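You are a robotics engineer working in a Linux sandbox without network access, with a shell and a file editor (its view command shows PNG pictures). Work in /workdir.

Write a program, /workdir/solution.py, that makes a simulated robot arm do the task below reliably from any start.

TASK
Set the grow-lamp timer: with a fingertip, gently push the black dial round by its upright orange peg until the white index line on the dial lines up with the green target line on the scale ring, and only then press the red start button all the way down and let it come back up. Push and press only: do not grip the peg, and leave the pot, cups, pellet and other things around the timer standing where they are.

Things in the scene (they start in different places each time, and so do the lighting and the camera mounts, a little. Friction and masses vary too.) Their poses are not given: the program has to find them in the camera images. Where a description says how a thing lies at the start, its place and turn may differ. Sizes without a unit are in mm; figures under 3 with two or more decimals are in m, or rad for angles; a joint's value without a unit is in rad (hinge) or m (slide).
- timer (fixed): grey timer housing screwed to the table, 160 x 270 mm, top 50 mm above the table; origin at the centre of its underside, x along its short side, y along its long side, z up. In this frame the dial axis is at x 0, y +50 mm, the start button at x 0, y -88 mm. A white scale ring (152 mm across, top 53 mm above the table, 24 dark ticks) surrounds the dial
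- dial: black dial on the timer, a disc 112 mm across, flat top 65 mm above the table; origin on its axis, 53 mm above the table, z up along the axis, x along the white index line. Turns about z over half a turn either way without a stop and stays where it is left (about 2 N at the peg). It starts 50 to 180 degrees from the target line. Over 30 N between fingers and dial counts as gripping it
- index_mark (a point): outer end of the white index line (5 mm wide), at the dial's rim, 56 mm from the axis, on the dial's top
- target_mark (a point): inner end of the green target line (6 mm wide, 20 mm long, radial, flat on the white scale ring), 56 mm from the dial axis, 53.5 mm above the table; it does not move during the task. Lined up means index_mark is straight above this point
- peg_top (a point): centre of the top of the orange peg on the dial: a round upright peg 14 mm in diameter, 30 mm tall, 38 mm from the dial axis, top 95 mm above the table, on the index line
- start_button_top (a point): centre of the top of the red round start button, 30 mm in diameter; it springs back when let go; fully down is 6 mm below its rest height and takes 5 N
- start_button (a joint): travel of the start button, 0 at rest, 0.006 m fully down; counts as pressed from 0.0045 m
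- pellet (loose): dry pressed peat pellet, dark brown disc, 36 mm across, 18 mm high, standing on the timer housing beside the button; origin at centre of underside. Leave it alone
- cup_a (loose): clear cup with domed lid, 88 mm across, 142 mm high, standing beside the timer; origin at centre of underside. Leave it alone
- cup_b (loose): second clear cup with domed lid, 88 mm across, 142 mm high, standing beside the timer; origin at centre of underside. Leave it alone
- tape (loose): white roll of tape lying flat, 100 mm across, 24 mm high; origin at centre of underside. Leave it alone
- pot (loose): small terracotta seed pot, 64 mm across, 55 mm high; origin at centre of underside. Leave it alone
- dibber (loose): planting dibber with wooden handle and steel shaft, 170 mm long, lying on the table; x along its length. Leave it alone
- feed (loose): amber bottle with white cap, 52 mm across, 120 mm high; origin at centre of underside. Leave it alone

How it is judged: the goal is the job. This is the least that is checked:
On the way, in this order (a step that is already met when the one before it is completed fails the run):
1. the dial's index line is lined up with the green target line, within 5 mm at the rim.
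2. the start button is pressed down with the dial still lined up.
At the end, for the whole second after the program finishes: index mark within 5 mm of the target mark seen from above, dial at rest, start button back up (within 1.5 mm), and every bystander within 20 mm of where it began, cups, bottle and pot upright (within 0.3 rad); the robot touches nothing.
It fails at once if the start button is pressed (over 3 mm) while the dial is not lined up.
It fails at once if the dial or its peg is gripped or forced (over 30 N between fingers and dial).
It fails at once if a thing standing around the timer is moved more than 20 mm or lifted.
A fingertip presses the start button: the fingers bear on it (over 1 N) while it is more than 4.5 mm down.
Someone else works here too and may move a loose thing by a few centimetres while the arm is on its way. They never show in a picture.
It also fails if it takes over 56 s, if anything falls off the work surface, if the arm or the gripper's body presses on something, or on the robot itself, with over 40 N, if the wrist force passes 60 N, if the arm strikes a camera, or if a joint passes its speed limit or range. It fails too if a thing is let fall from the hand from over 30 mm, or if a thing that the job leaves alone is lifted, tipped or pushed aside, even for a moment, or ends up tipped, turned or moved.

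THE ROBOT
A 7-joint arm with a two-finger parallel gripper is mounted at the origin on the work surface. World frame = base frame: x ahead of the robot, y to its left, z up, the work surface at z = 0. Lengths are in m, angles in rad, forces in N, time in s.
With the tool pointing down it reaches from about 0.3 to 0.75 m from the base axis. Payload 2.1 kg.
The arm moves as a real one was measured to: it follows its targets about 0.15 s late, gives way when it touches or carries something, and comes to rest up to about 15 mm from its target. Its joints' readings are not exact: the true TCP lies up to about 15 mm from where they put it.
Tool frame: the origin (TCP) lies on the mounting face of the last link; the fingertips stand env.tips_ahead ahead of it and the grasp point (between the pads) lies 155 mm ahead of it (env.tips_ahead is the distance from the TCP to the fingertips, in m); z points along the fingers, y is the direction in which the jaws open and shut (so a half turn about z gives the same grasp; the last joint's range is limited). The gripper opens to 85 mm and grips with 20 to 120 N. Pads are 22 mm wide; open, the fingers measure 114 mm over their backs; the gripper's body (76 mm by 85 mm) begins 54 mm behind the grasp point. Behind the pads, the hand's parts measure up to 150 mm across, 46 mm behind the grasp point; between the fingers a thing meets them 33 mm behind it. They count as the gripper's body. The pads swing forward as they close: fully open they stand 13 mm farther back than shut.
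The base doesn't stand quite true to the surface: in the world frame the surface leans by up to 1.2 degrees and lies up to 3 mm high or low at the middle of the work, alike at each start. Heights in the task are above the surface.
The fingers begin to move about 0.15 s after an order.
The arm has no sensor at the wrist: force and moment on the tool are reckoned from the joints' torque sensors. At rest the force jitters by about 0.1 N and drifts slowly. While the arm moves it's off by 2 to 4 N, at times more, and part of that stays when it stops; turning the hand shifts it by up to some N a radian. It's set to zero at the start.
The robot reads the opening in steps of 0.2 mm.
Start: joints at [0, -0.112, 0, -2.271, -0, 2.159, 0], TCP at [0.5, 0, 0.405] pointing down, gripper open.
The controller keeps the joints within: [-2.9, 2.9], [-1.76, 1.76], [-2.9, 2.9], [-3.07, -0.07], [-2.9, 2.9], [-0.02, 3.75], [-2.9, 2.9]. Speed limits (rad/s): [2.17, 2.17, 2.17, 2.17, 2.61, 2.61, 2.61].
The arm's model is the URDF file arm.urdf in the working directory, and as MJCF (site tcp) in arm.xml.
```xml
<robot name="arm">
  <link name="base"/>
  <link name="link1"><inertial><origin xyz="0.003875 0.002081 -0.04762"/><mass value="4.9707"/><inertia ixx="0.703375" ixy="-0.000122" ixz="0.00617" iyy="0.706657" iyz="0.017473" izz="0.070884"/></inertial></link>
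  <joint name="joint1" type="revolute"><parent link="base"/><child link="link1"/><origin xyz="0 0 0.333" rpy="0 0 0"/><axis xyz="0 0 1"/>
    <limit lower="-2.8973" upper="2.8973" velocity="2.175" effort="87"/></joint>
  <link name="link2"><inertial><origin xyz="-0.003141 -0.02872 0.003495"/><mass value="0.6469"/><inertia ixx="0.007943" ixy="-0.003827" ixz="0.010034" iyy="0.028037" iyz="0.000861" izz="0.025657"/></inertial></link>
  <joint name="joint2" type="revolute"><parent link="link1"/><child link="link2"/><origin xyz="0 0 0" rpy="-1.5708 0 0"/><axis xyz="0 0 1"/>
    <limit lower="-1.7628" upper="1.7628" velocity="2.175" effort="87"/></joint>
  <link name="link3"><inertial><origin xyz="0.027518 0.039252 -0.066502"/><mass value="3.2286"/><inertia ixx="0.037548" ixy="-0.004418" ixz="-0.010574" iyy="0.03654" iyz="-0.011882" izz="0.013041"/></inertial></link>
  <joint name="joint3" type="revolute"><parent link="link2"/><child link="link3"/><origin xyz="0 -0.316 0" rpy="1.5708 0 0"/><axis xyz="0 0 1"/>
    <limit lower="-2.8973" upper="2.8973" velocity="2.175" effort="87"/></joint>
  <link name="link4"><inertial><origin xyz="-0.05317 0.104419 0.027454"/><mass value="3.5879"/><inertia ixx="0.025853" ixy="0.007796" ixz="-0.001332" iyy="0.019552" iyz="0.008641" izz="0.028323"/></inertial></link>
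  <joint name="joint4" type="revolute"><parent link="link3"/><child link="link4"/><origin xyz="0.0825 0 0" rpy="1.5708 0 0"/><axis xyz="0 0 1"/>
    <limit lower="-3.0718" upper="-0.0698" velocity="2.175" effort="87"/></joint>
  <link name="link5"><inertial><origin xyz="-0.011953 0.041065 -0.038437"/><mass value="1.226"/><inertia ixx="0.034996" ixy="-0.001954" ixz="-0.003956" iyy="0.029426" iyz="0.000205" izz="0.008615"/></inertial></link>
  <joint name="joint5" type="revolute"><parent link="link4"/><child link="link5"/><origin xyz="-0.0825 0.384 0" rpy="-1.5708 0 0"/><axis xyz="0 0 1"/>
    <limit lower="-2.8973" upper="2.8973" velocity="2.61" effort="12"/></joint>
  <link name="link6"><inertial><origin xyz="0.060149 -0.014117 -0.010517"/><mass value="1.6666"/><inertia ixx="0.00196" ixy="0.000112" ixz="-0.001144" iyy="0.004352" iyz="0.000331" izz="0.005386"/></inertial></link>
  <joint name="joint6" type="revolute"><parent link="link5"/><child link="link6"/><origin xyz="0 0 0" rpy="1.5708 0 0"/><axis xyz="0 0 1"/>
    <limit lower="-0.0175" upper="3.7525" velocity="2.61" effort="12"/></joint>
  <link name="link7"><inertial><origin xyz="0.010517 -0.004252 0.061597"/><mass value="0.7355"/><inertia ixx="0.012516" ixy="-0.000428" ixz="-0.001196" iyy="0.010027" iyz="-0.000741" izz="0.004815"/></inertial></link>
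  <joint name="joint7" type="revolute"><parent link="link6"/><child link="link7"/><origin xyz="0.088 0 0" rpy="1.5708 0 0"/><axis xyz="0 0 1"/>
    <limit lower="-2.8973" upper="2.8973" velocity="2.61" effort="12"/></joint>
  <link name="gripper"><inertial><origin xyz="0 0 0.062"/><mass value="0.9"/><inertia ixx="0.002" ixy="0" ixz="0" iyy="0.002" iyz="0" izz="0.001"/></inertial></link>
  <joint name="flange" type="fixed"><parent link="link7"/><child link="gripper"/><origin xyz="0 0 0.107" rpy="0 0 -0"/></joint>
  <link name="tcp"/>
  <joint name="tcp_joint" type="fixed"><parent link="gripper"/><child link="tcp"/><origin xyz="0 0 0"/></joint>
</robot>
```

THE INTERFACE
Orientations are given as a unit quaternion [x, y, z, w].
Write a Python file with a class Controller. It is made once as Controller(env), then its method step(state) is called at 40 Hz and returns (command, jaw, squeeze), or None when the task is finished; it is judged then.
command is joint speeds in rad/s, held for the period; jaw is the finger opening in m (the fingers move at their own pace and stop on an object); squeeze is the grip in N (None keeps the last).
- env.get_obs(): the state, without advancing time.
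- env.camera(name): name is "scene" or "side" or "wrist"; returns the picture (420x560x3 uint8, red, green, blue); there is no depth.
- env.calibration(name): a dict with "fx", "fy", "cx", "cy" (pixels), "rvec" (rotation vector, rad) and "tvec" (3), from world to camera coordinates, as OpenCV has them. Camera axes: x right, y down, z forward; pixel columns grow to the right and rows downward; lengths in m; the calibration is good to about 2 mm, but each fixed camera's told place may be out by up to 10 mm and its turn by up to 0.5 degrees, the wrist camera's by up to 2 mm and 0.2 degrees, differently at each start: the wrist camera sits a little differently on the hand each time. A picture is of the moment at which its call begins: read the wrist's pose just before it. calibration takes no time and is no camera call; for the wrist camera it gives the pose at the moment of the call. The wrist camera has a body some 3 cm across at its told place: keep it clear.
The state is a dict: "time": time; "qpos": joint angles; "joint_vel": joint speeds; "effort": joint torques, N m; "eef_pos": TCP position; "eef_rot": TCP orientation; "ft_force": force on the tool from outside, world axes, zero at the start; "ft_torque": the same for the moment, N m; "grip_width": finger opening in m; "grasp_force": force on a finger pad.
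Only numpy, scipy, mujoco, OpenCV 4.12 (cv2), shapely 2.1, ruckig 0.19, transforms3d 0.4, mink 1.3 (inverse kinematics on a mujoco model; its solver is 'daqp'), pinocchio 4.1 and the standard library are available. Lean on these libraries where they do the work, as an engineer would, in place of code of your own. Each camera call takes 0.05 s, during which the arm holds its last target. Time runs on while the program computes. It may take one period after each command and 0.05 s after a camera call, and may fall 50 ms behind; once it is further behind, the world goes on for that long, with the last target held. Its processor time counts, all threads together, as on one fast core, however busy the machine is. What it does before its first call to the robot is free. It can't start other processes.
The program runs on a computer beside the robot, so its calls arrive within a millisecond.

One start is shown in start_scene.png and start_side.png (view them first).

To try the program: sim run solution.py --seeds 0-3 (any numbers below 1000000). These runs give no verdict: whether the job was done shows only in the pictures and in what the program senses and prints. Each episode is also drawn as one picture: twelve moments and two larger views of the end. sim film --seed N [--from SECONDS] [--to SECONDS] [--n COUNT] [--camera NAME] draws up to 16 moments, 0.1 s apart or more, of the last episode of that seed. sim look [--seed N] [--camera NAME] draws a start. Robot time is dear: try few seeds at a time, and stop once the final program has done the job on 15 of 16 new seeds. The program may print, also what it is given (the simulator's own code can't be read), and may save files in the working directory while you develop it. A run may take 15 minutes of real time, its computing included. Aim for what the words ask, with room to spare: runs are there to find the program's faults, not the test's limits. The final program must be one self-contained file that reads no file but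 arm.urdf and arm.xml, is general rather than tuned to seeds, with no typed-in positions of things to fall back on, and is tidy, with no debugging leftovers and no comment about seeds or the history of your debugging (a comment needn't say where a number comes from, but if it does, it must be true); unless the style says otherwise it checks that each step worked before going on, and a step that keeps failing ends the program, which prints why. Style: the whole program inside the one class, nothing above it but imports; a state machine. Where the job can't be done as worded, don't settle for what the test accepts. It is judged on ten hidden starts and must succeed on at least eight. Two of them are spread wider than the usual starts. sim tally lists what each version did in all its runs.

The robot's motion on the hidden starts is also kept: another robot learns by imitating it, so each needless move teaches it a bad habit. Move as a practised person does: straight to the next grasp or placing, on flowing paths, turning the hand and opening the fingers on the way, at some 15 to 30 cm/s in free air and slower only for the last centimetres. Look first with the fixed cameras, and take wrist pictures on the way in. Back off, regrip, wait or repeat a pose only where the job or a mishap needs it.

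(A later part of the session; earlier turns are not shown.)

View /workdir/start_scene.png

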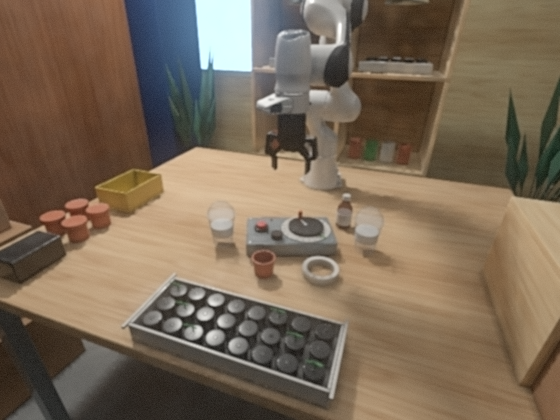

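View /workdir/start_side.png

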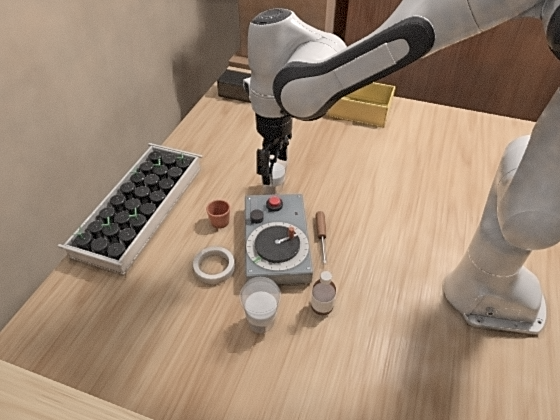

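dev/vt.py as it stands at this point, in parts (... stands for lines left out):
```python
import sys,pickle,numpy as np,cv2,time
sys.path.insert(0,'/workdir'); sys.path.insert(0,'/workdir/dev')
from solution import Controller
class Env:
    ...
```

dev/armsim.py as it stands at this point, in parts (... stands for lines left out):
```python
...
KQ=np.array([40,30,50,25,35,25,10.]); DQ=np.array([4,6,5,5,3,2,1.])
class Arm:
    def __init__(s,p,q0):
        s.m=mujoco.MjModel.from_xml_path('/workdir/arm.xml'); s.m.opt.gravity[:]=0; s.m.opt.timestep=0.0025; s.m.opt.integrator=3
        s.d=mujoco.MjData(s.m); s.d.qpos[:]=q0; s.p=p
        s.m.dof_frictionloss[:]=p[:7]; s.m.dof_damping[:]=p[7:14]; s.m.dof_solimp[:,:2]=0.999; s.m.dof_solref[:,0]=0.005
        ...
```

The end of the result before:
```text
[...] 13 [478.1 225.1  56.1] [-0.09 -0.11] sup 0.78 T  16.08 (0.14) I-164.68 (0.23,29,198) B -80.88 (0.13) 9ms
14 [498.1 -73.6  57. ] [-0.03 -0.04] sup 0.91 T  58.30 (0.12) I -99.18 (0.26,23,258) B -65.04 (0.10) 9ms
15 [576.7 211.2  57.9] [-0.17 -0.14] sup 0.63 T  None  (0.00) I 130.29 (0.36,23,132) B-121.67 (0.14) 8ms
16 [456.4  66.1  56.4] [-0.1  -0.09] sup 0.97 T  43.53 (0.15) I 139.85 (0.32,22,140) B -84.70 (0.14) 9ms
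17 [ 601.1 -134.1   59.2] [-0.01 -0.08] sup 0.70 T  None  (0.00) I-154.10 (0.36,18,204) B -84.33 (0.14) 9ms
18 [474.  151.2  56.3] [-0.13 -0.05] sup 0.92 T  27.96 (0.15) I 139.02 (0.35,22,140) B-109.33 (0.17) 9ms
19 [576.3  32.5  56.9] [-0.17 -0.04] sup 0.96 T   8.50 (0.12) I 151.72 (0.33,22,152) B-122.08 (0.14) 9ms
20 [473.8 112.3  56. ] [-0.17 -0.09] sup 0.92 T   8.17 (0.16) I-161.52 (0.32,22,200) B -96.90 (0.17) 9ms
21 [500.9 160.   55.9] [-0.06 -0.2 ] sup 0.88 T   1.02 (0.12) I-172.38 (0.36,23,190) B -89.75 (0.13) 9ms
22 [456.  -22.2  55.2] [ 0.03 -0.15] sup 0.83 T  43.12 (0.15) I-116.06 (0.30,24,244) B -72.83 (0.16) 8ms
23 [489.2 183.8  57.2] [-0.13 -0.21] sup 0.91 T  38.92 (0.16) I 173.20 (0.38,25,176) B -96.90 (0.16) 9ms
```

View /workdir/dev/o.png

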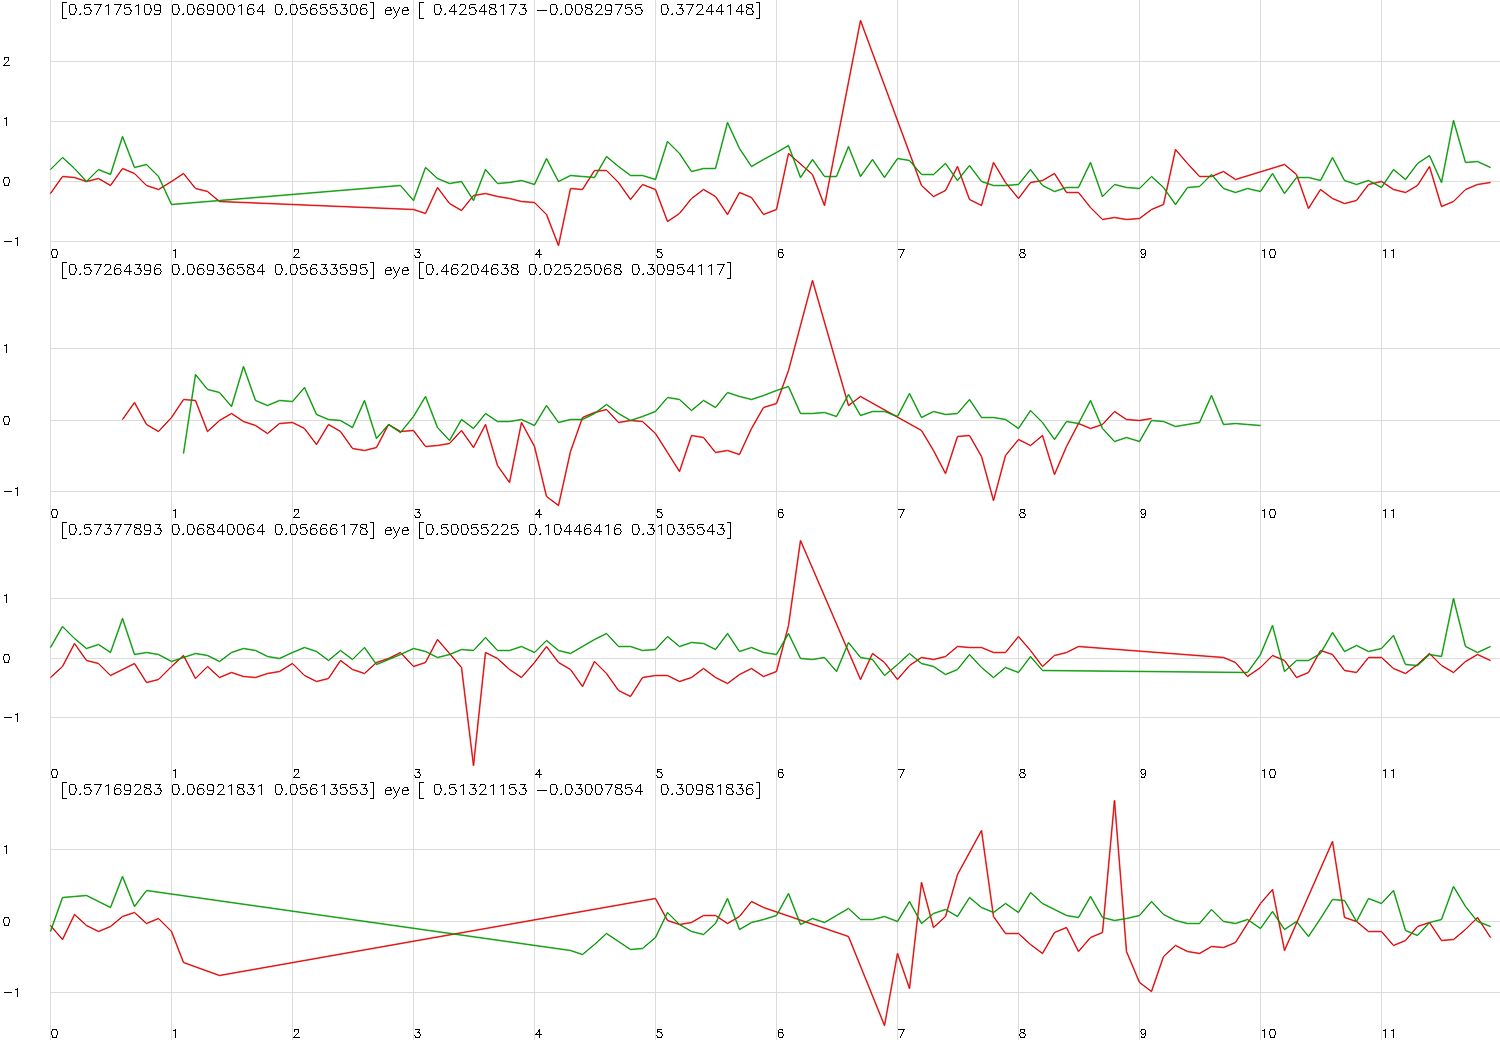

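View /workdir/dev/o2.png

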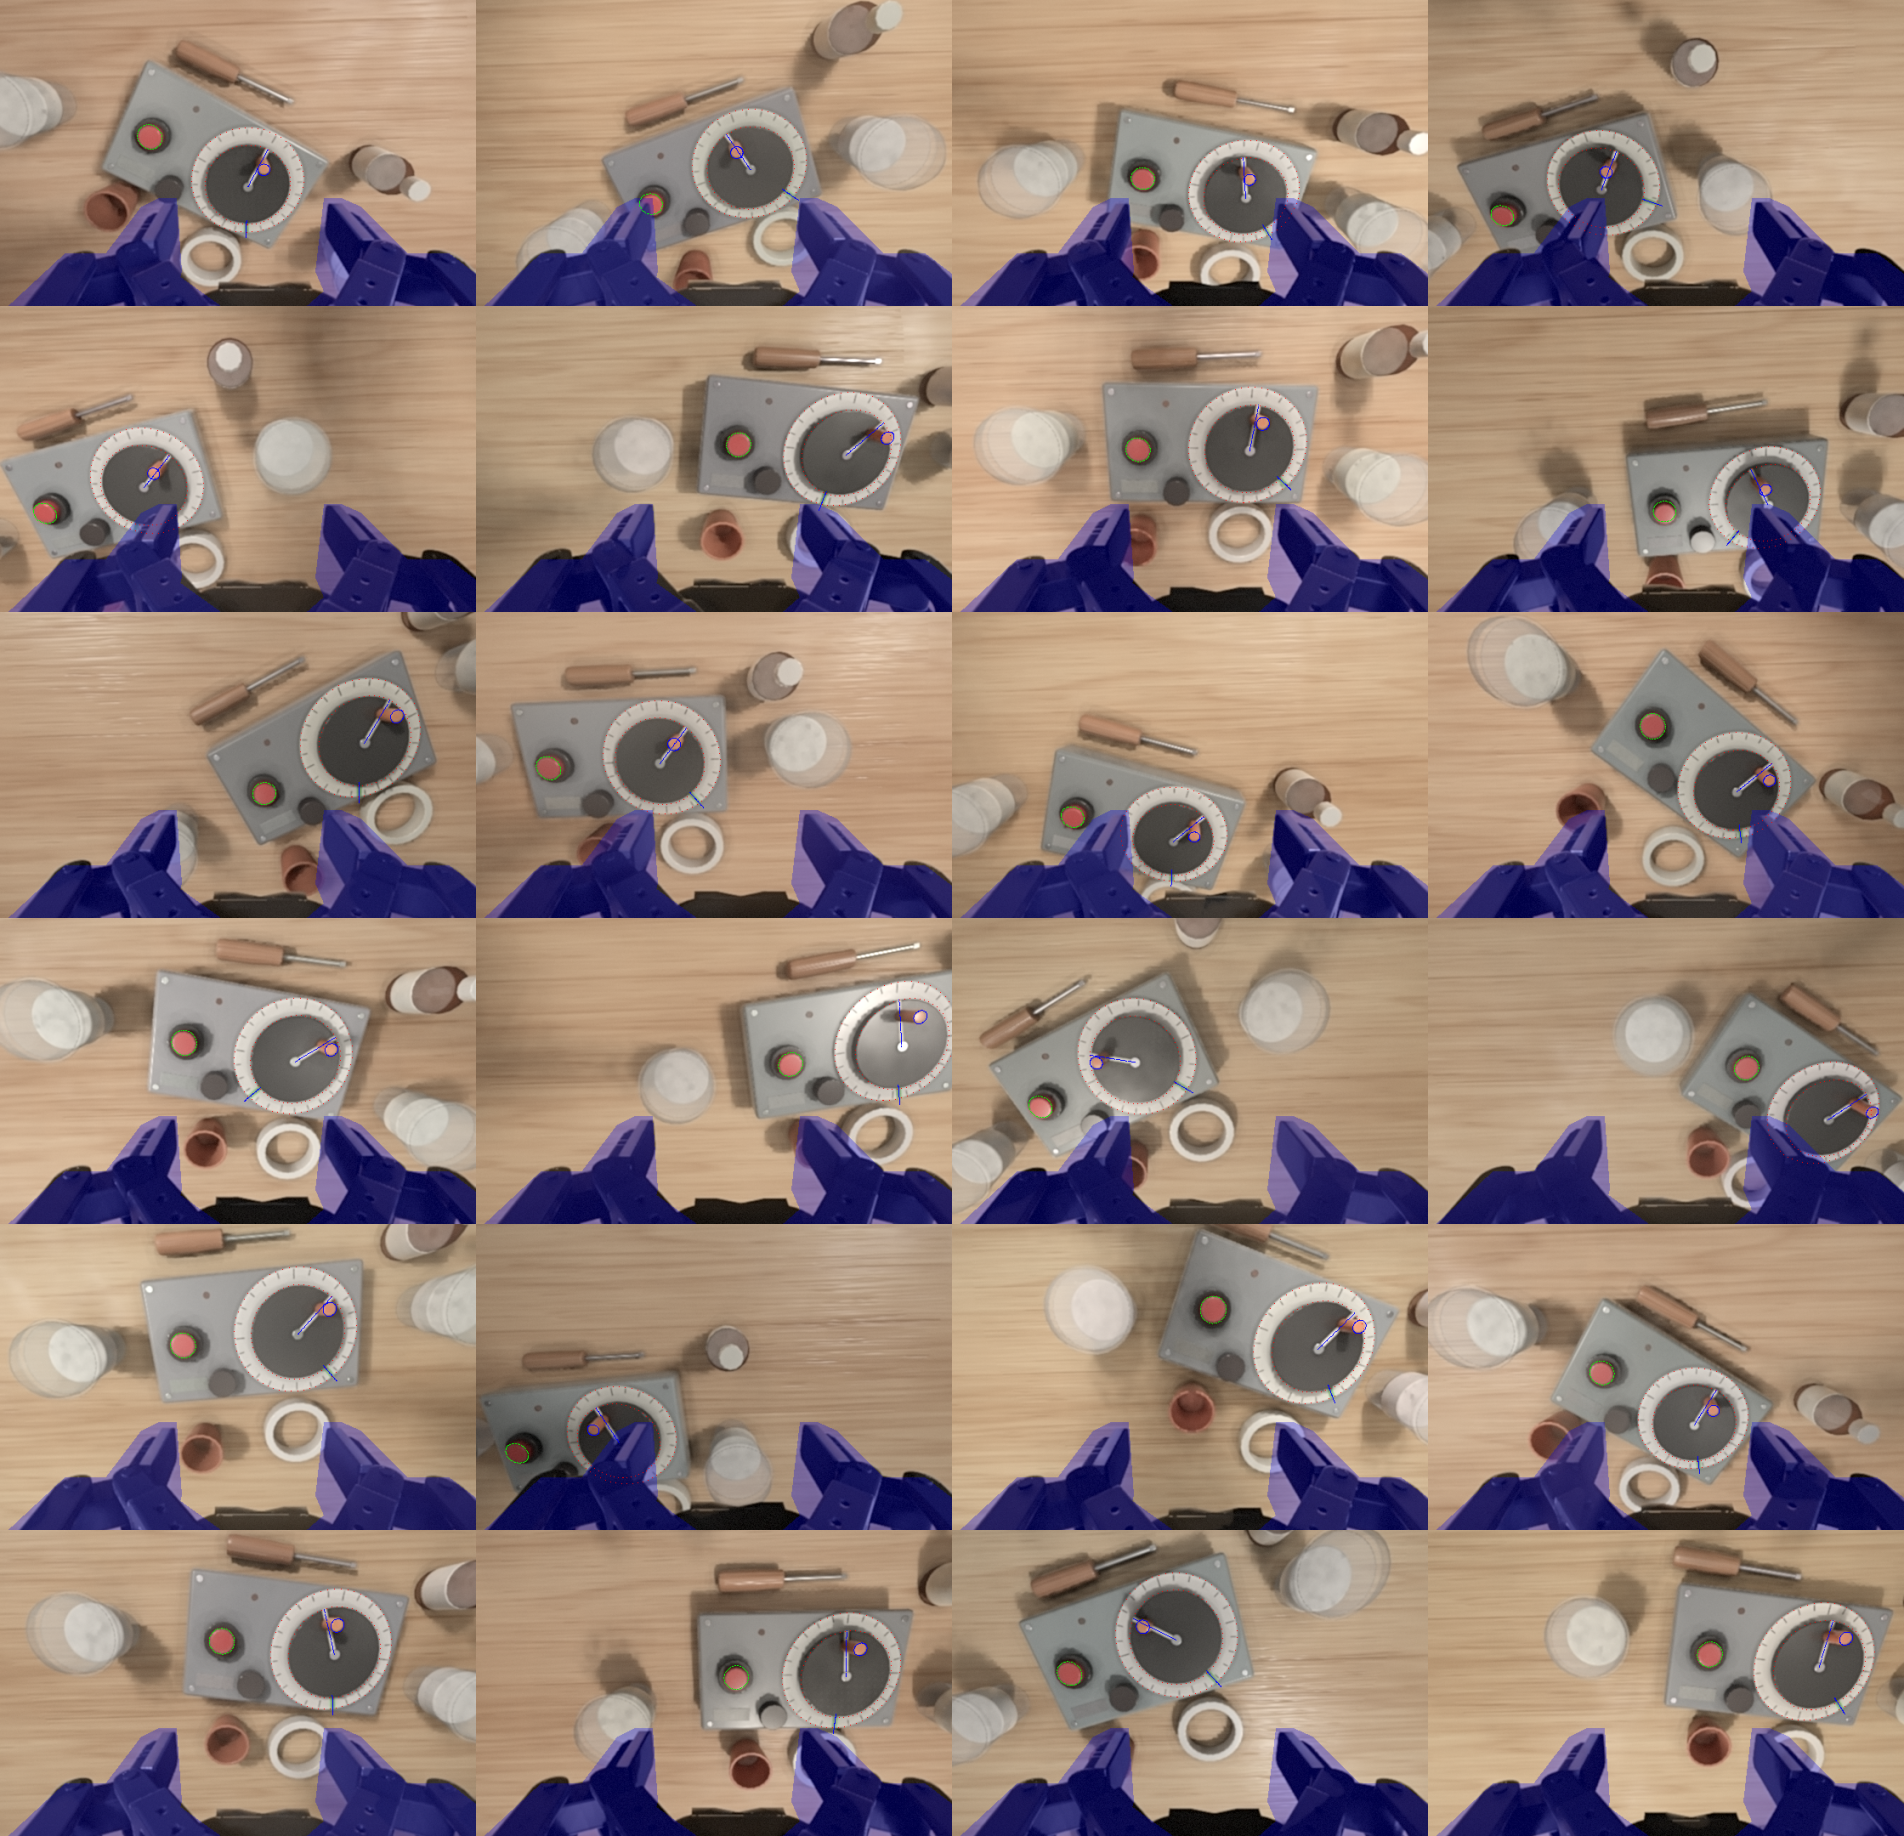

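```bash
cd /workdir && python - <<'E'
s=open('solution.py').read()
vis=s[s.index('    # ------------------------------------------------------------------ helpers'):]
head='''from types import SimpleNamespace

import cv2
import mink
import mujoco
import numpy as np
from scipy.ndimage import gaussian_filter1d
from scipy.spatial.transform import Rotation


class Controller:
    """Pushes the timer's dial round with the shut fingertips, then presses the start button.

    States: look -> reach -> turn -> leave -> carry -> press -> withdraw -> done.
    'survey' moves to a clear view when something has not been seen. A dial that is found
    off the line in 'leave' sends the machine back to 'reach'.

    Bearings are angles about the dial's axis, from world x. Heights on the timer count from
    the top of the scale ring. The 'tip' is the middle of the shut fingers' end face.
    """

    DT = 0.025
    LAG = 0.19              # the arm's delay behind its target, s
    TIME_LIMIT = 50.0
    MAX_TRIES = 4

    # The timer.
    RING_Z, RING_R = 0.053, 0.076
    DIAL_H, DIAL_R = 0.012, 0.056
    PEG_H, PEG_ORBIT = 0.042, 0.038
    BUTTON_H, BUTTON_R, BUTTON_ORBIT, BUTTON_TRAVEL = 0.017, 0.015, 0.138, 0.006

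    # Turning the dial.
    PUSH_H, CLEAR_H = 0.024, 0.060          # tip heights: beside the peg, and safely over it
    STANDOFF = 0.019                        # from the tip to the axis of the peg it touches
    RUN_UP = np.radians(17)                 # the tip comes down this far short of the peg
    TURN_SPEED, CREEP_SPEED, TURN_ACCEL = 1.3, 0.16, 2.0
    LINED_UP = np.radians(2.5)
    PUSH_LIMIT = 15.0                       # N

    # Pressing the button.
    PRESS_SPEED, PRESS_FORCE = 0.035, 10.0

    KP, KI = 0.8, 5.0

    def __init__(self, env):
        cv2.setNumThreads(1)
        self.arm = mink.Configuration(mujoco.MjModel.from_xml_path("arm.xml"))
        model = self.arm.model
        self.hand_task = mink.FrameTask("tcp", "site", position_cost=1.0, orientation_cost=0.5)
        self.elbow_task = mink.PostureTask(model, cost=[0, 0, 0.03, 0, 0, 0, 0])
        self.limits = [mink.ConfigurationLimit(model, min_distance_from_limits=0.05),
                       mink.VelocityLimit(model, {f"joint{k}": 2.1 if k == 7 else 1.5 for k in range(1, 8)})]
        self.env = env
        self.tips_ahead = env.tips_ahead

        state = env.get_obs()
        self.arm.update(state["qpos"])
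        self.elbow_task.set_target(state["qpos"])
        self.sense(state)
        self.goal, self.yaw = self.tip.copy(), 0.0      # where the tip and the hand are led
        self.trail = [(self.now, *self.goal)]           # past goals, with their times
        self.trim = np.zeros(3)                         # integral of the tip's error

        self.ring = self.index = self.target = self.button = None
        self.axis = None            # the ring's centre, followed smoothly from picture to picture
        self.seen_close = False     # whether the wrist camera has placed the ring
        self.tries = dict.fromkeys(("look", "survey", "reach", "carry"), 0)
        self.enter("look")

    def step(self, state):
        self.sense(state)
        if self.now > self.TIME_LIMIT:
            self.give_up(f"out of time in state '{self.state}'")
        self.clock += self.DT
        if self.ring is not None:
            self.axis += 0.15 * (self.ring.centre - self.axis)
        if self.state != "done":
            getattr(self, self.state)()
        return None if self.state == "done" else (self.servo(), 0.0, 20.0)

    def enter(self, state):
        """Starts a state from the present goal; a state that is needed too often ends the run."""
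        self.state, self.clock, self.pictures = state, 0.0, 0
        self.start, self.start_yaw, self.start_force = self.goal.copy(), self.yaw, self.force.copy()
        if state in self.tries:
            self.tries[state] += 1
            if self.tries[state] > self.MAX_TRIES:
                self.give_up(f"state '{state}' was tried {self.MAX_TRIES} times without success")

    def give_up(self, reason):
        print(f"Stopped: {reason}.")
        self.state = "done"

    # ------------------------------------------------------------------- states

    def look(self):
        """Finds the timer from where the arm stands; the sharper views have the last word."""
        names = ("scene", "side", "wrist")
        views = [self.take_picture(name) for name in names]
        for view, centre in zip(views, self.find_ring(views)):
            self.read(view, centre, reach=0.008)
        if self.ring is None:
            print("The dial is not to be seen.")
            return self.enter("look")
        self.axis = self.ring.centre.copy()
        self.plan_turn()

    def survey(self):
        """Brings the whole ring into the wrist camera's view, until all of it has been seen."""
        viewpoint = self.axis + self.polar(0.05, self.yaw, 0.15)
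        self.goal = self.start + (viewpoint - self.start) * self.ease(0.0, 1.2)
        if self.clock > 0.7 + 0.3 * self.pictures:
            self.glance(reach=0.025)
            if self.all_seen() or self.clock > 1.6:
                self.plan_turn()

    def plan_turn(self):
        """Picks the short way round, and a hand yaw to hold during the push."""
        if not self.all_seen():
            print("Ring, index line, target line or button not seen: moving to a better view.")
            return self.enter("survey")
        error = self.wrap(self.target - self.index)
        if abs(error) < self.LINED_UP:
            return self.enter("carry")
        self.way = np.sign(error)
        self.half_way = self.index + error / 2
        # The push ends on a flat side of the fingers, with both lines open to the wrist camera:
        # the camera is then either ahead of the peg or outside it. Some slant is harmless.
        yaws = self.wrap(self.target - np.array([self.way * np.pi / 2, np.pi]))
        swing = min(yaws[np.abs(yaws) < 2.45] - self.yaw, key=abs)
        self.swing = np.sign(swing) * max(abs(swing) - 0.15, 0.0)
        self.bearing, self.speed = self.unwrap(self.index) - self.way * self.RUN_UP, 0.0
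        self.standoff = self.STANDOFF
        travel = np.linalg.norm(self.behind_peg(self.bearing, self.CLEAR_H) - self.goal)
        self.duration = max(0.6, 1.875 * travel / 0.28, abs(self.swing) / 1.15)
        self.enter("reach")

    def reach(self):
        """Sweeps in over a spot behind the peg and sinks beside it, looking on the way."""
        if self.pictures < 2 and self.clock > (0.55, 0.9)[self.pictures] * self.duration:
            self.glance()
        self.bearing += 0.15 * (self.unwrap(self.index) - self.way * self.RUN_UP - self.bearing)
        sink = self.ease(0.75 * self.duration, 0.75)
        above = self.behind_peg(self.bearing, self.CLEAR_H)
        self.goal = self.start + (above - self.start) * self.ease(0.0, self.duration)
        self.goal[2] -= (self.CLEAR_H - self.PUSH_H) * sink
        part = min(self.clock / self.duration, 1.0)
        self.yaw = self.start_yaw + self.swing * part ** 2 * (3 - 2 * part)
        if self.force[2] - self.start_force[2] > self.PUSH_LIMIT / 2 and sink > 0:
            print("The fingers came down on something.")
            self.enter("leave")
        elif sink > 0.93 and part == 1.0:
            self.next_look = 0.6 * self.to_go()
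            self.enter("turn")

    def turn(self):
        """Pushes the peg along its circle; pictures come closer together as the line gets near."""
        if self.to_go() < self.next_look or self.clock > 1.5 * (self.pictures + 1):
            view = self.glance()
            if view.index is not None:
                ahead = self.polar(1.0, view.index + self.way * np.pi / 2, 0.0)
                gap = (self.ring.centre - view.tip) @ ahead
                beside = (view.tip - self.ring.centre) @ self.polar(1.0, view.index, 0.0)
                if gap < 0.005 or beside < self.PEG_ORBIT / 2:
                    print("The fingers have lost the peg.")
                    return self.enter("leave")
                self.standoff = min(gap, self.STANDOFF + 0.006)
            left = self.to_go()
            self.next_look = 0.4 * left if left > 0.1 else -np.inf

        left = self.to_go()
        if np.linalg.norm(self.force - self.start_force) > self.PUSH_LIMIT:
            print("The dial resists.")
            return self.enter("leave")
        if left < 0.07 * self.CREEP_SPEED:
            return self.enter("leave")
        braking = max(left - self.speed * self.LAG - 0.06, 0.0)
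        self.speed = min(self.TURN_SPEED, self.speed + 1.5 * self.TURN_ACCEL * self.DT,
                         np.sqrt(self.CREEP_SPEED ** 2 + 2 * self.TURN_ACCEL * braking))
        self.bearing += self.way * self.speed * self.DT
        depth = self.goal[2]
        self.goal = self.behind_peg(self.bearing, self.PUSH_H)
        self.goal[2] += 0.7 * (depth - self.goal[2])

    def leave(self):
        """Draws back from the peg while rising over it, and checks the dial from there."""
        back = self.polar(0.012, self.bearing - self.way * np.pi / 2, 0.0)
        self.goal = self.start + back * (1 - (1 - min(self.clock / 0.3, 1.0)) ** 2)
        self.goal[2] += (self.axis[2] + self.CLEAR_H + 0.004 - self.start[2]) * self.ease(0.05, 0.55)
        if self.clock > 0.45:
            view = self.glance()
            if view.index is None:
                self.index = None
            elif abs(self.wrap(self.target - self.index)) >= self.LINED_UP:
                print(f"The dial is {np.degrees(self.wrap(self.index - self.target)):.1f} degrees off the line.")
            self.plan_turn()

    def carry(self):
        """Arches over the peg to just above the button."""
        if self.pictures == 0 and self.clock > 0.6:
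            self.glance()
        if self.clock == self.DT:
            self.spot = self.button_top()
        self.spot += 0.2 * (self.button_top() - self.spot)
        top = max(self.axis[2] + self.CLEAR_H + 0.004, self.start[2])
        self.goal = self.start + (self.spot - self.start) * self.ease(0.0, 1.1)
        self.goal[2] = (self.start[2] + (top - self.start[2]) * (1 - np.exp(-self.clock / 0.08))
                        + (self.spot[2] + 0.006 - top) * self.ease(0.45, 0.9))
        if self.clock > 1.15:
            self.enter("press")

    def press(self):
        """Goes straight down until the button stands on its stop."""
        self.goal[2] -= self.PRESS_SPEED * self.DT
        depth = self.spot[2] - self.tip[2]
        if self.force[2] - self.start_force[2] > self.PRESS_FORCE and self.tip_speed[2] > -0.005:
            self.pressed = abs(depth - self.BUTTON_TRAVEL) < 0.005
            self.enter("withdraw")
        elif depth > self.BUTTON_TRAVEL + 0.007 or self.clock > 2.0:
            self.pressed = False
            self.enter("withdraw")

    def withdraw(self):
        """Lets the button up and lifts clear."""
        self.goal[2] = self.start[2] + (self.spot[2] + 0.06 - self.start[2]) * self.ease(0.0, 0.9)
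        if self.clock > 1.0 and self.tip[2] > self.spot[2] + 0.03:
            if self.pressed:
                print("The dial is set and the start button has been pressed.")
                return self.enter("done")
            print("The button's stop was not felt where it should be.")
            self.enter("survey")

    # ------------------------------------------------------------------- motion

    def sense(self, state):
        tip = self.tip_of(state)
        self.tip_speed = (tip - self.tip) / max(state["time"] - self.now, self.DT) if hasattr(self, "tip") else 0 * tip
        self.now, self.tip, self.force = state["time"], tip, np.array(state["ft_force"])

    def tip_of(self, state):
        return state["eef_pos"] + Rotation.from_quat(state["eef_rot"]).apply([0.0, 0.0, self.tips_ahead])

    def servo(self):
        """Joint speeds that lead the tip to its goal, making up for the arm's friction and give."""
        self.trail = self.trail[-20:] + [(self.env.get_obs()["time"] + self.DT, *self.goal)]
        times, *path = np.transpose(self.trail)
        error = [np.interp(self.now - self.LAG, times, axis) for axis in path] - self.tip
        if self.state in ("press", "withdraw"):
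            error[2] = 0.0      # the arm's own give sets the force on the button
        self.trim = np.clip(self.trim + self.KI * error * self.DT, -0.02, 0.02)
        self.nudge = getattr(self, "nudge", 0) * 0.6 + 0.4 * self.KP * error
        hand = mink.SO3.from_rpy_radians(np.pi, 0.0, self.yaw)
        tcp = self.goal + self.trim + self.nudge + [0.0, 0.0, self.tips_ahead]
        self.hand_task.set_target(mink.SE3.from_rotation_and_translation(hand, tcp))
        speeds = mink.solve_ik(self.arm, [self.hand_task, self.elbow_task], self.DT, "daqp",
                               damping=1e-6, limits=self.limits)
        self.arm.integrate_inplace(speeds, self.DT)
        return speeds

    def ease(self, begin, duration):
        """Minimum-jerk progress, 0 to 1, of a stroke timed by the present state's clock."""
        part = np.clip((self.clock - begin) / duration, 0.0, 1.0)
        return part ** 3 * (10 - 15 * part + 6 * part ** 2)

    def behind_peg(self, bearing, height):
        """Where the tip touches a peg that stands at this bearing."""
        return (self.axis + self.polar(self.PEG_ORBIT, bearing, height)
                - self.polar(self.STANDOFF, bearing + self.way * np.pi / 2, 0.0))

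    def unwrap(self, bearing):
        """The same bearing, counted along the planned turn."""
        return self.half_way + self.wrap(bearing - self.half_way)

    def to_go(self):
        """The angle left to turn, going by where the tip is now."""
        x, y, _ = self.tip - self.ring.centre
        peg = np.arctan2(y, x) + self.way * np.arcsin(min(self.standoff / np.hypot(x, y), 1.0))
        return self.way * (self.unwrap(self.target) - self.unwrap(peg))

    def button_top(self):
        return self.place(self.ring, self.polar(self.BUTTON_ORBIT, self.button, self.BUTTON_H))

'''
vis=vis.replace('''    def take_picture(self, name):''','''    def all_seen(self):
        return self.seen_close and None not in (self.index, self.target, self.button)

    def glance(self, reach=0.006):
        """Renews the estimates from a wrist picture."""
        self.pictures += 1
        return self.read(self.take_picture("wrist"), self.ring.centre, reach)

    def read(self, view, centre, reach):
        """Takes from a view whatever it shows of the timer, whose ring is within reach of centre."""
        ring = self.fit_ring(view, centre, 0.01 if view.name == "wrist" else 0.001, reach)
        view.index = None
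        if ring is not None:
            self.ring, self.seen_close = ring, view.name == "wrist"
            view.index = self.find_index(view, ring)
            for name, bearing in (("index", view.index), ("target", self.find_target(view, ring)),
                                  ("button", self.find_button(view, ring))):
                if bearing is not None:
                    setattr(self, name, bearing)
        return view

    def take_picture(self, name):''').replace("image=image, state=state, turn","name=name, image=image, tip=self.tip_of(state), turn")
a=vis.index('        tint = gaussian'); b=vis.index('    def find_index')
vis=vis[:a]+'''        tint = gaussian_filter1d(tint, 2.5, mode="wrap", truncate=2.5)
        pixel = np.linalg.norm(view.eye - ring.centre) / view.focal[0]
        flank = round((0.0045 + 2.5 * pixel) / 0.068 / step)
        ridge = tint - np.maximum(np.roll(tint, flank), np.roll(tint, -flank))
        best = np.argmax(np.nan_to_num(ridge))
        self.dbg_t = ridge[best]
        if not ridge[best] > (0.05 if view.name == "wrist" else 0.025):
            return None
        span = np.arange(best - flank, best + flank + 1)
        bump = np.maximum(tint[span % 720] - (tint[best] - 0.7 * ridge[best]), 0)
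        return step * (span @ bump) / bump.sum() if np.isfinite(bump).all() else None

'''+vis[b:]
open('solution.py','w').write(head+vis)
E
cat > dev/rig.py <<'E'
# offline rig: fitted arm + dial + button, vision replaced by truth + noise
import sys,numpy as np,mujoco
sys.path.insert(0,'/workdir'); sys.path.insert(0,'/workdir/dev')
from types import SimpleNamespace as NS
from scipy.spatial.transform import Rotation as Ro
from solution import Controller
from plot import plot
KQ=np.array([40,30,50,25,35,25,10.]); P=np.load('/workdir/dev/arm_p.npy')
class Env:
    tips_ahead=.1734
    def __init__(s,seed,rib=True,**kw):
        r=s.r=np.random.default_rng(seed); s.c=np.array([r.uniform(.44,.64),r.uniform(-.15,.23),.053])
        s.tg=r.uniform(-1,1.2) if seed%3 else r.uniform(-3,3); s.th0=s.tg+r.choice([-1,1,1])*r.uniform(.9,3.14); s.bb=-1.57+r.uniform(-.7,.6)
        b=s.c+[.138*np.cos(s.bb),.138*np.sin(s.bb),.012]; s.b=b; mu=r.uniform(.5,1.2)
        x=open('/workdir/arm.xml').read()
        g=f'<geom name="f" type="box" size=".011 .0075 .019" pos="0 0 .1544" friction="{mu}" priority="1" solref=".005 1"/>'
        if rib: g+=f'<geom type="box" size=".007 .0135 .015" pos="0 0 .148" friction="{mu}" priority="1" solref=".005 1"/>'
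        x=x.replace('<site name="tcp"',g+'<site name="tcp"')
        x=x.replace('</worldbody>',f'''<body pos="{s.c[0]} {s.c[1]} .053"><joint name="d" frictionloss="{.076*r.uniform(.7,1.4)}" damping=".003" armature=".001"/><geom type="cylinder" size=".056 .006" pos="0 0 .006"/><geom type="cylinder" size=".007 .015" pos=".038 0 .027"/></body>
        <body pos="{b[0]} {b[1]} {b[2]}"><joint type="slide" axis="0 0 -1" range="0 .006" stiffness="833" damping="5" armature=".1" solreflimit=".005 1"/><geom type="cylinder" size=".015 .005"/></body></worldbody>''')
        m=s.m=mujoco.MjModel.from_xml_string(x); m.opt.gravity[:]=0; m.opt.timestep=.0025; m.opt.integrator=3; m.opt.cone=1; m.opt.impratio=10
        d=s.d=mujoco.MjData(m); d.qpos[:8]=[0,-.1107,0,-2.271,0,2.159,0,s.th0]
        m.dof_frictionloss[:7]=P[:7]*r.uniform(.7,1.4,7); m.dof_damping[:7]=P[7:14]; m.dof_solimp[:,:2]=.999; m.dof_solref[:,0]=.005
        s.kx=np.repeat(P[14:16],3); s.dx=np.repeat(P[16:18],3); s.qt=d.qpos[:7].copy(); s.T=[-1,0]; s.Q=[s.qt.copy()]*2; s.J=np.zeros((6,9)); mujoco.mj_forward(m,d)
        s.off=r.uniform(-.002,.002,3); s.F=np.zeros(3); s.fn=np.zeros(3); s.log=[]
    def run(s,v,dur):
        m,d=s.m,s.d; s.qt=s.qt+v*dur; s.T.append(d.time+dur); s.Q.append(s.qt.copy()); T=np.array(s.T[-9:]); Q=np.array(s.Q[-9:])
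        n=round(dur/.0025); qs=np.array([np.interp(d.time+np.arange(n)*.0025-P[18],T,c) for c in Q.T]).T
        mujoco.mj_jacSite(m,d,s.J[:3],s.J[3:],0); J=s.J[:,:7]; K=np.diag(KQ)+J.T@(s.kx[:,None]*J); D=J.T@(s.dx[:,None]*J); F=np.zeros(3)
        for q in qs:
            d.qfrc_applied[:7]=K@(q-d.qpos[:7])-D@d.qvel[:7]; mujoco.mj_step(m,d); mujoco.mj_rnePostConstraint(m,d); F+=d.cfrc_ext[8,3:]/n
        s.F=F; s.fn=.9*s.fn+s.r.normal(0,.5,3)
    def get_obs(s):
        d=s.d; return dict(time=d.time,qpos=d.qpos[:7].copy(),joint_vel=d.qvel[:7].copy(),eef_pos=d.site_xpos[0].copy(),eef_rot=Ro.from_matrix(d.site_xmat[0].reshape(3,3)).as_quat(),ft_force=s.F+s.fn,grip_width=0.)
class C(Controller):
    def take_picture(s,name):
        e=s.env; v=NS(name=name,tip=s.tip_of(e.get_obs()),th=e.d.qpos[7],R=e.d.site_xmat[0].reshape(3,3).copy()); e.run(np.zeros(7),.05); return v
    def find_ring(s,views): return [s.env.c]*len(views)
    def fit_ring(s,v,*a): return NS(centre=s.env.c+v.R@s.env.off+s.env.r.normal(0,.0003,3),tilt=np.zeros(2))
    def find_index(s,v,r): return s.wrap(v.th+s.env.r.normal(0,.003))
    def find_target(s,v,r): return s.env.tg+s.env.r.normal(0,.003)
    def find_button(s,v,r): return s.env.bb+s.env.r.normal(0,.005)
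def episode(seed,show=False,cls=C,**kw):
    e=Env(seed,rib=seed%2==0); c=cls(e); c.__dict__.update(kw); L=[]; S=[]
    while True:
        o=c.step(e.get_obs())
        if o is None: break
        e.run(o[0],.025); tip=c.tip_of(e.get_obs()); rel=tip-e.c; S.append(c.state)
        L.append([e.d.time,np.hypot(*rel[:2])*1e3,rel[2]*1e3,np.degrees(c.wrap(e.d.qpos[7]-e.tg)),*e.F,e.d.qpos[8]*1e3,*tip,*o[0],np.linalg.norm((tip-e.b)[:2])*1e3])
    L=np.array(L); S=np.array(S); T=S=='turn'; Fm=np.linalg.norm(L[:,4:7],axis=1); pr=L[:,7]>1
    if show:
        t=L[:,0]; plot([('r,z',t,np.clip(L[:,1:3],0,70)),('dial',t,np.clip(L[:,3],-10,10)),('F, btn',t,L[:,4:8]),('speed',t[1:],np.linalg.norm(np.diff(L[:,8:11],axis=0),axis=1)/np.diff(t)),('cmd',t,L[:,11:18])],'dev/o.png')
    return dict(t=L[-1,0],err=L[-1,3]*np.sign(c.wrap(e.tg-e.th0)),rmin=L[T,1].min(),rmax=L[T,1].max(),zmin=L[T,2].min(),zmax=L[T,2][10:].max(),Fturn=Fm[T].max(),Fb=Fm.max(),btn=L[:,7].max(),boff=L[pr,18].max() if pr.any() else 99,tries=c.tries['reach'],rough=np.abs(np.diff(L[:,11:17],axis=0)).sum())
if __name__=='__main__':
    for k in range(12): print(k,{a:round(float(b),1) for a,b in episode(k,k==int(sys.argv[1])).items()})
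E
python dev/rig.py 2 | grep -v "dial is set"
```

View /workdir/dev/o.png

```text
0 {'t': 8.8, 'err': 2.2, 'rmin': 37.3, 'rmax': 52.5, 'zmin': 20.8, 'zmax': 28.8, 'Fturn': 9.9, 'Fb': 18.4, 'btn': 8.0, 'boff': 5.7, 'tries': 1.0, 'rough': 23.9}
The dial resists.
The dial is 15.9 degrees off the line.
The fingers came down on something.
The dial is 15.3 degrees off the line.
The fingers have lost the peg.
The dial is 75.0 degrees off the line.
The fingers came down on something.
The dial is 71.2 degrees off the line.
Stopped: state 'reach' was tried 4 times without success.
1 {'t': 9.1, 'err': -71.5, 'rmin': 34.3, 'rmax': 69.4, 'zmin': 14.6, 'zmax': 46.4, 'Fturn': 14.3, 'Fb': 36.0, 'btn': 0.0, 'boff': 99.0, 'tries': 5.0, 'rough': 79.9}
2 {'t': 8.8, 'err': 2.0, 'rmin': 41.8, 'rmax': 47.3, 'zmin': 20.7, 'zmax': 25.6, 'Fturn': 5.6, 'Fb': 22.1, 'btn': 8.3, 'boff': 5.5, 'tries': 1.0, 'rough': 22.9}
3 {'t': 7.4, 'err': 0.8, 'rmin': 37.3, 'rmax': 44.0, 'zmin': 21.7, 'zmax': 27.5, 'Fturn': 3.7, 'Fb': 14.8, 'btn': 7.5, 'boff': 5.1, 'tries': 1.0, 'rough': 21.3}
4 {'t': 8.9, 'err': 1.8, 'rmin': 38.5, 'rmax': 49.9, 'zmin': 17.2, 'zmax': 27.9, 'Fturn': 7.7, 'Fb': 14.4, 'btn': 7.1, 'boff': 6.0, 'tries': 1.0, 'rough': 22.6}
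The dial is -5.4 degrees off the line.
The dial is -5.1 degrees off the line.
The dial is -5.0 degrees off the line.
The dial is 20.0 degrees off the line.
Stopped: state 'reach' was tried 4 times without success.
5 {'t': 11.4, 'err': -19.4, 'rmin': 26.3, 'rmax': 58.6, 'zmin': 19.6, 'zmax': 40.5, 'Fturn': 9.7, 'Fb': 9.7, 'btn': 0.0, 'boff': 99.0, 'tries': 5.0, 'rough': 43.9}
6 {'t': 9.0, 'err': 1.4, 'rmin': 40.4, 'rmax': 51.7, 'zmin': 23.1, 'zmax': 28.8, 'Fturn': 6.9, 'Fb': 18.7, 'btn': 7.7, 'boff': 6.9, 'tries': 1.0, 'rough': 20.6}
7 {'t': 8.1, 'err': 2.4, 'rmin': 36.1, 'rmax': 51.5, 'zmin': 20.0, 'zmax': 26.0, 'Fturn': 5.9, 'Fb': 16.6, 'btn': 7.6, 'boff': 6.0, 'tries': 1.0, 'rough': 19.6}
The dial is -4.2 degrees off the line.
The dial is -3.9 degrees off the line.
The dial is -4.4 degrees off the line.
The dial is -3.6 degrees off the line.
Stopped: state 'reach' was tried 4 times without success.
8 {'t': 14.1, 'err': 3.8, 'rmin': 38.0, 'rmax': 47.8, 'zmin': 19.8, 'zmax': 38.0, 'Fturn': 7.8, 'Fb': 7.8, 'btn': 0.0, 'boff': 99.0, 'tries': 5.0, 'rough': 33.0}
The dial resists.
The dial is 12.5 degrees off the line.
The dial resists.
The dial is 11.4 degrees off the line.
The dial resists.
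The dial is -172.3 degrees off the line.
The dial resists.
The dial is 49.5 degrees off the line.
Stopped: state 'reach' was tried 4 times without success.
9 {'t': 12.1, 'err': -49.4, 'rmin': 15.7, 'rmax': 163.8, 'zmin': 12.1, 'zmax': 48.0, 'Fturn': 65.6, 'Fb': 65.6, 'btn': 0.0, 'boff': 99.0, 'tries': 5.0, 'rough': 384.7}
The dial is -3.7 degrees off the line.
10 {'t': 10.8, 'err': 1.4, 'rmin': 37.1, 'rmax': 47.8, 'zmin': 18.8, 'zmax': 40.7, 'Fturn': 11.8, 'Fb': 11.9, 'btn': 7.0, 'boff': 4.6, 'tries': 2.0, 'rough': 31.8}
11 {'t': 7.8, 'err': 0.2, 'rmin': 39.5, 'rmax': 47.7, 'zmin': 22.6, 'zmax': 28.5, 'Fturn': 4.4, 'Fb': 15.3, 'btn': 7.5, 'boff': 4.8, 'tries': 1.0, 'rough': 19.1}
```

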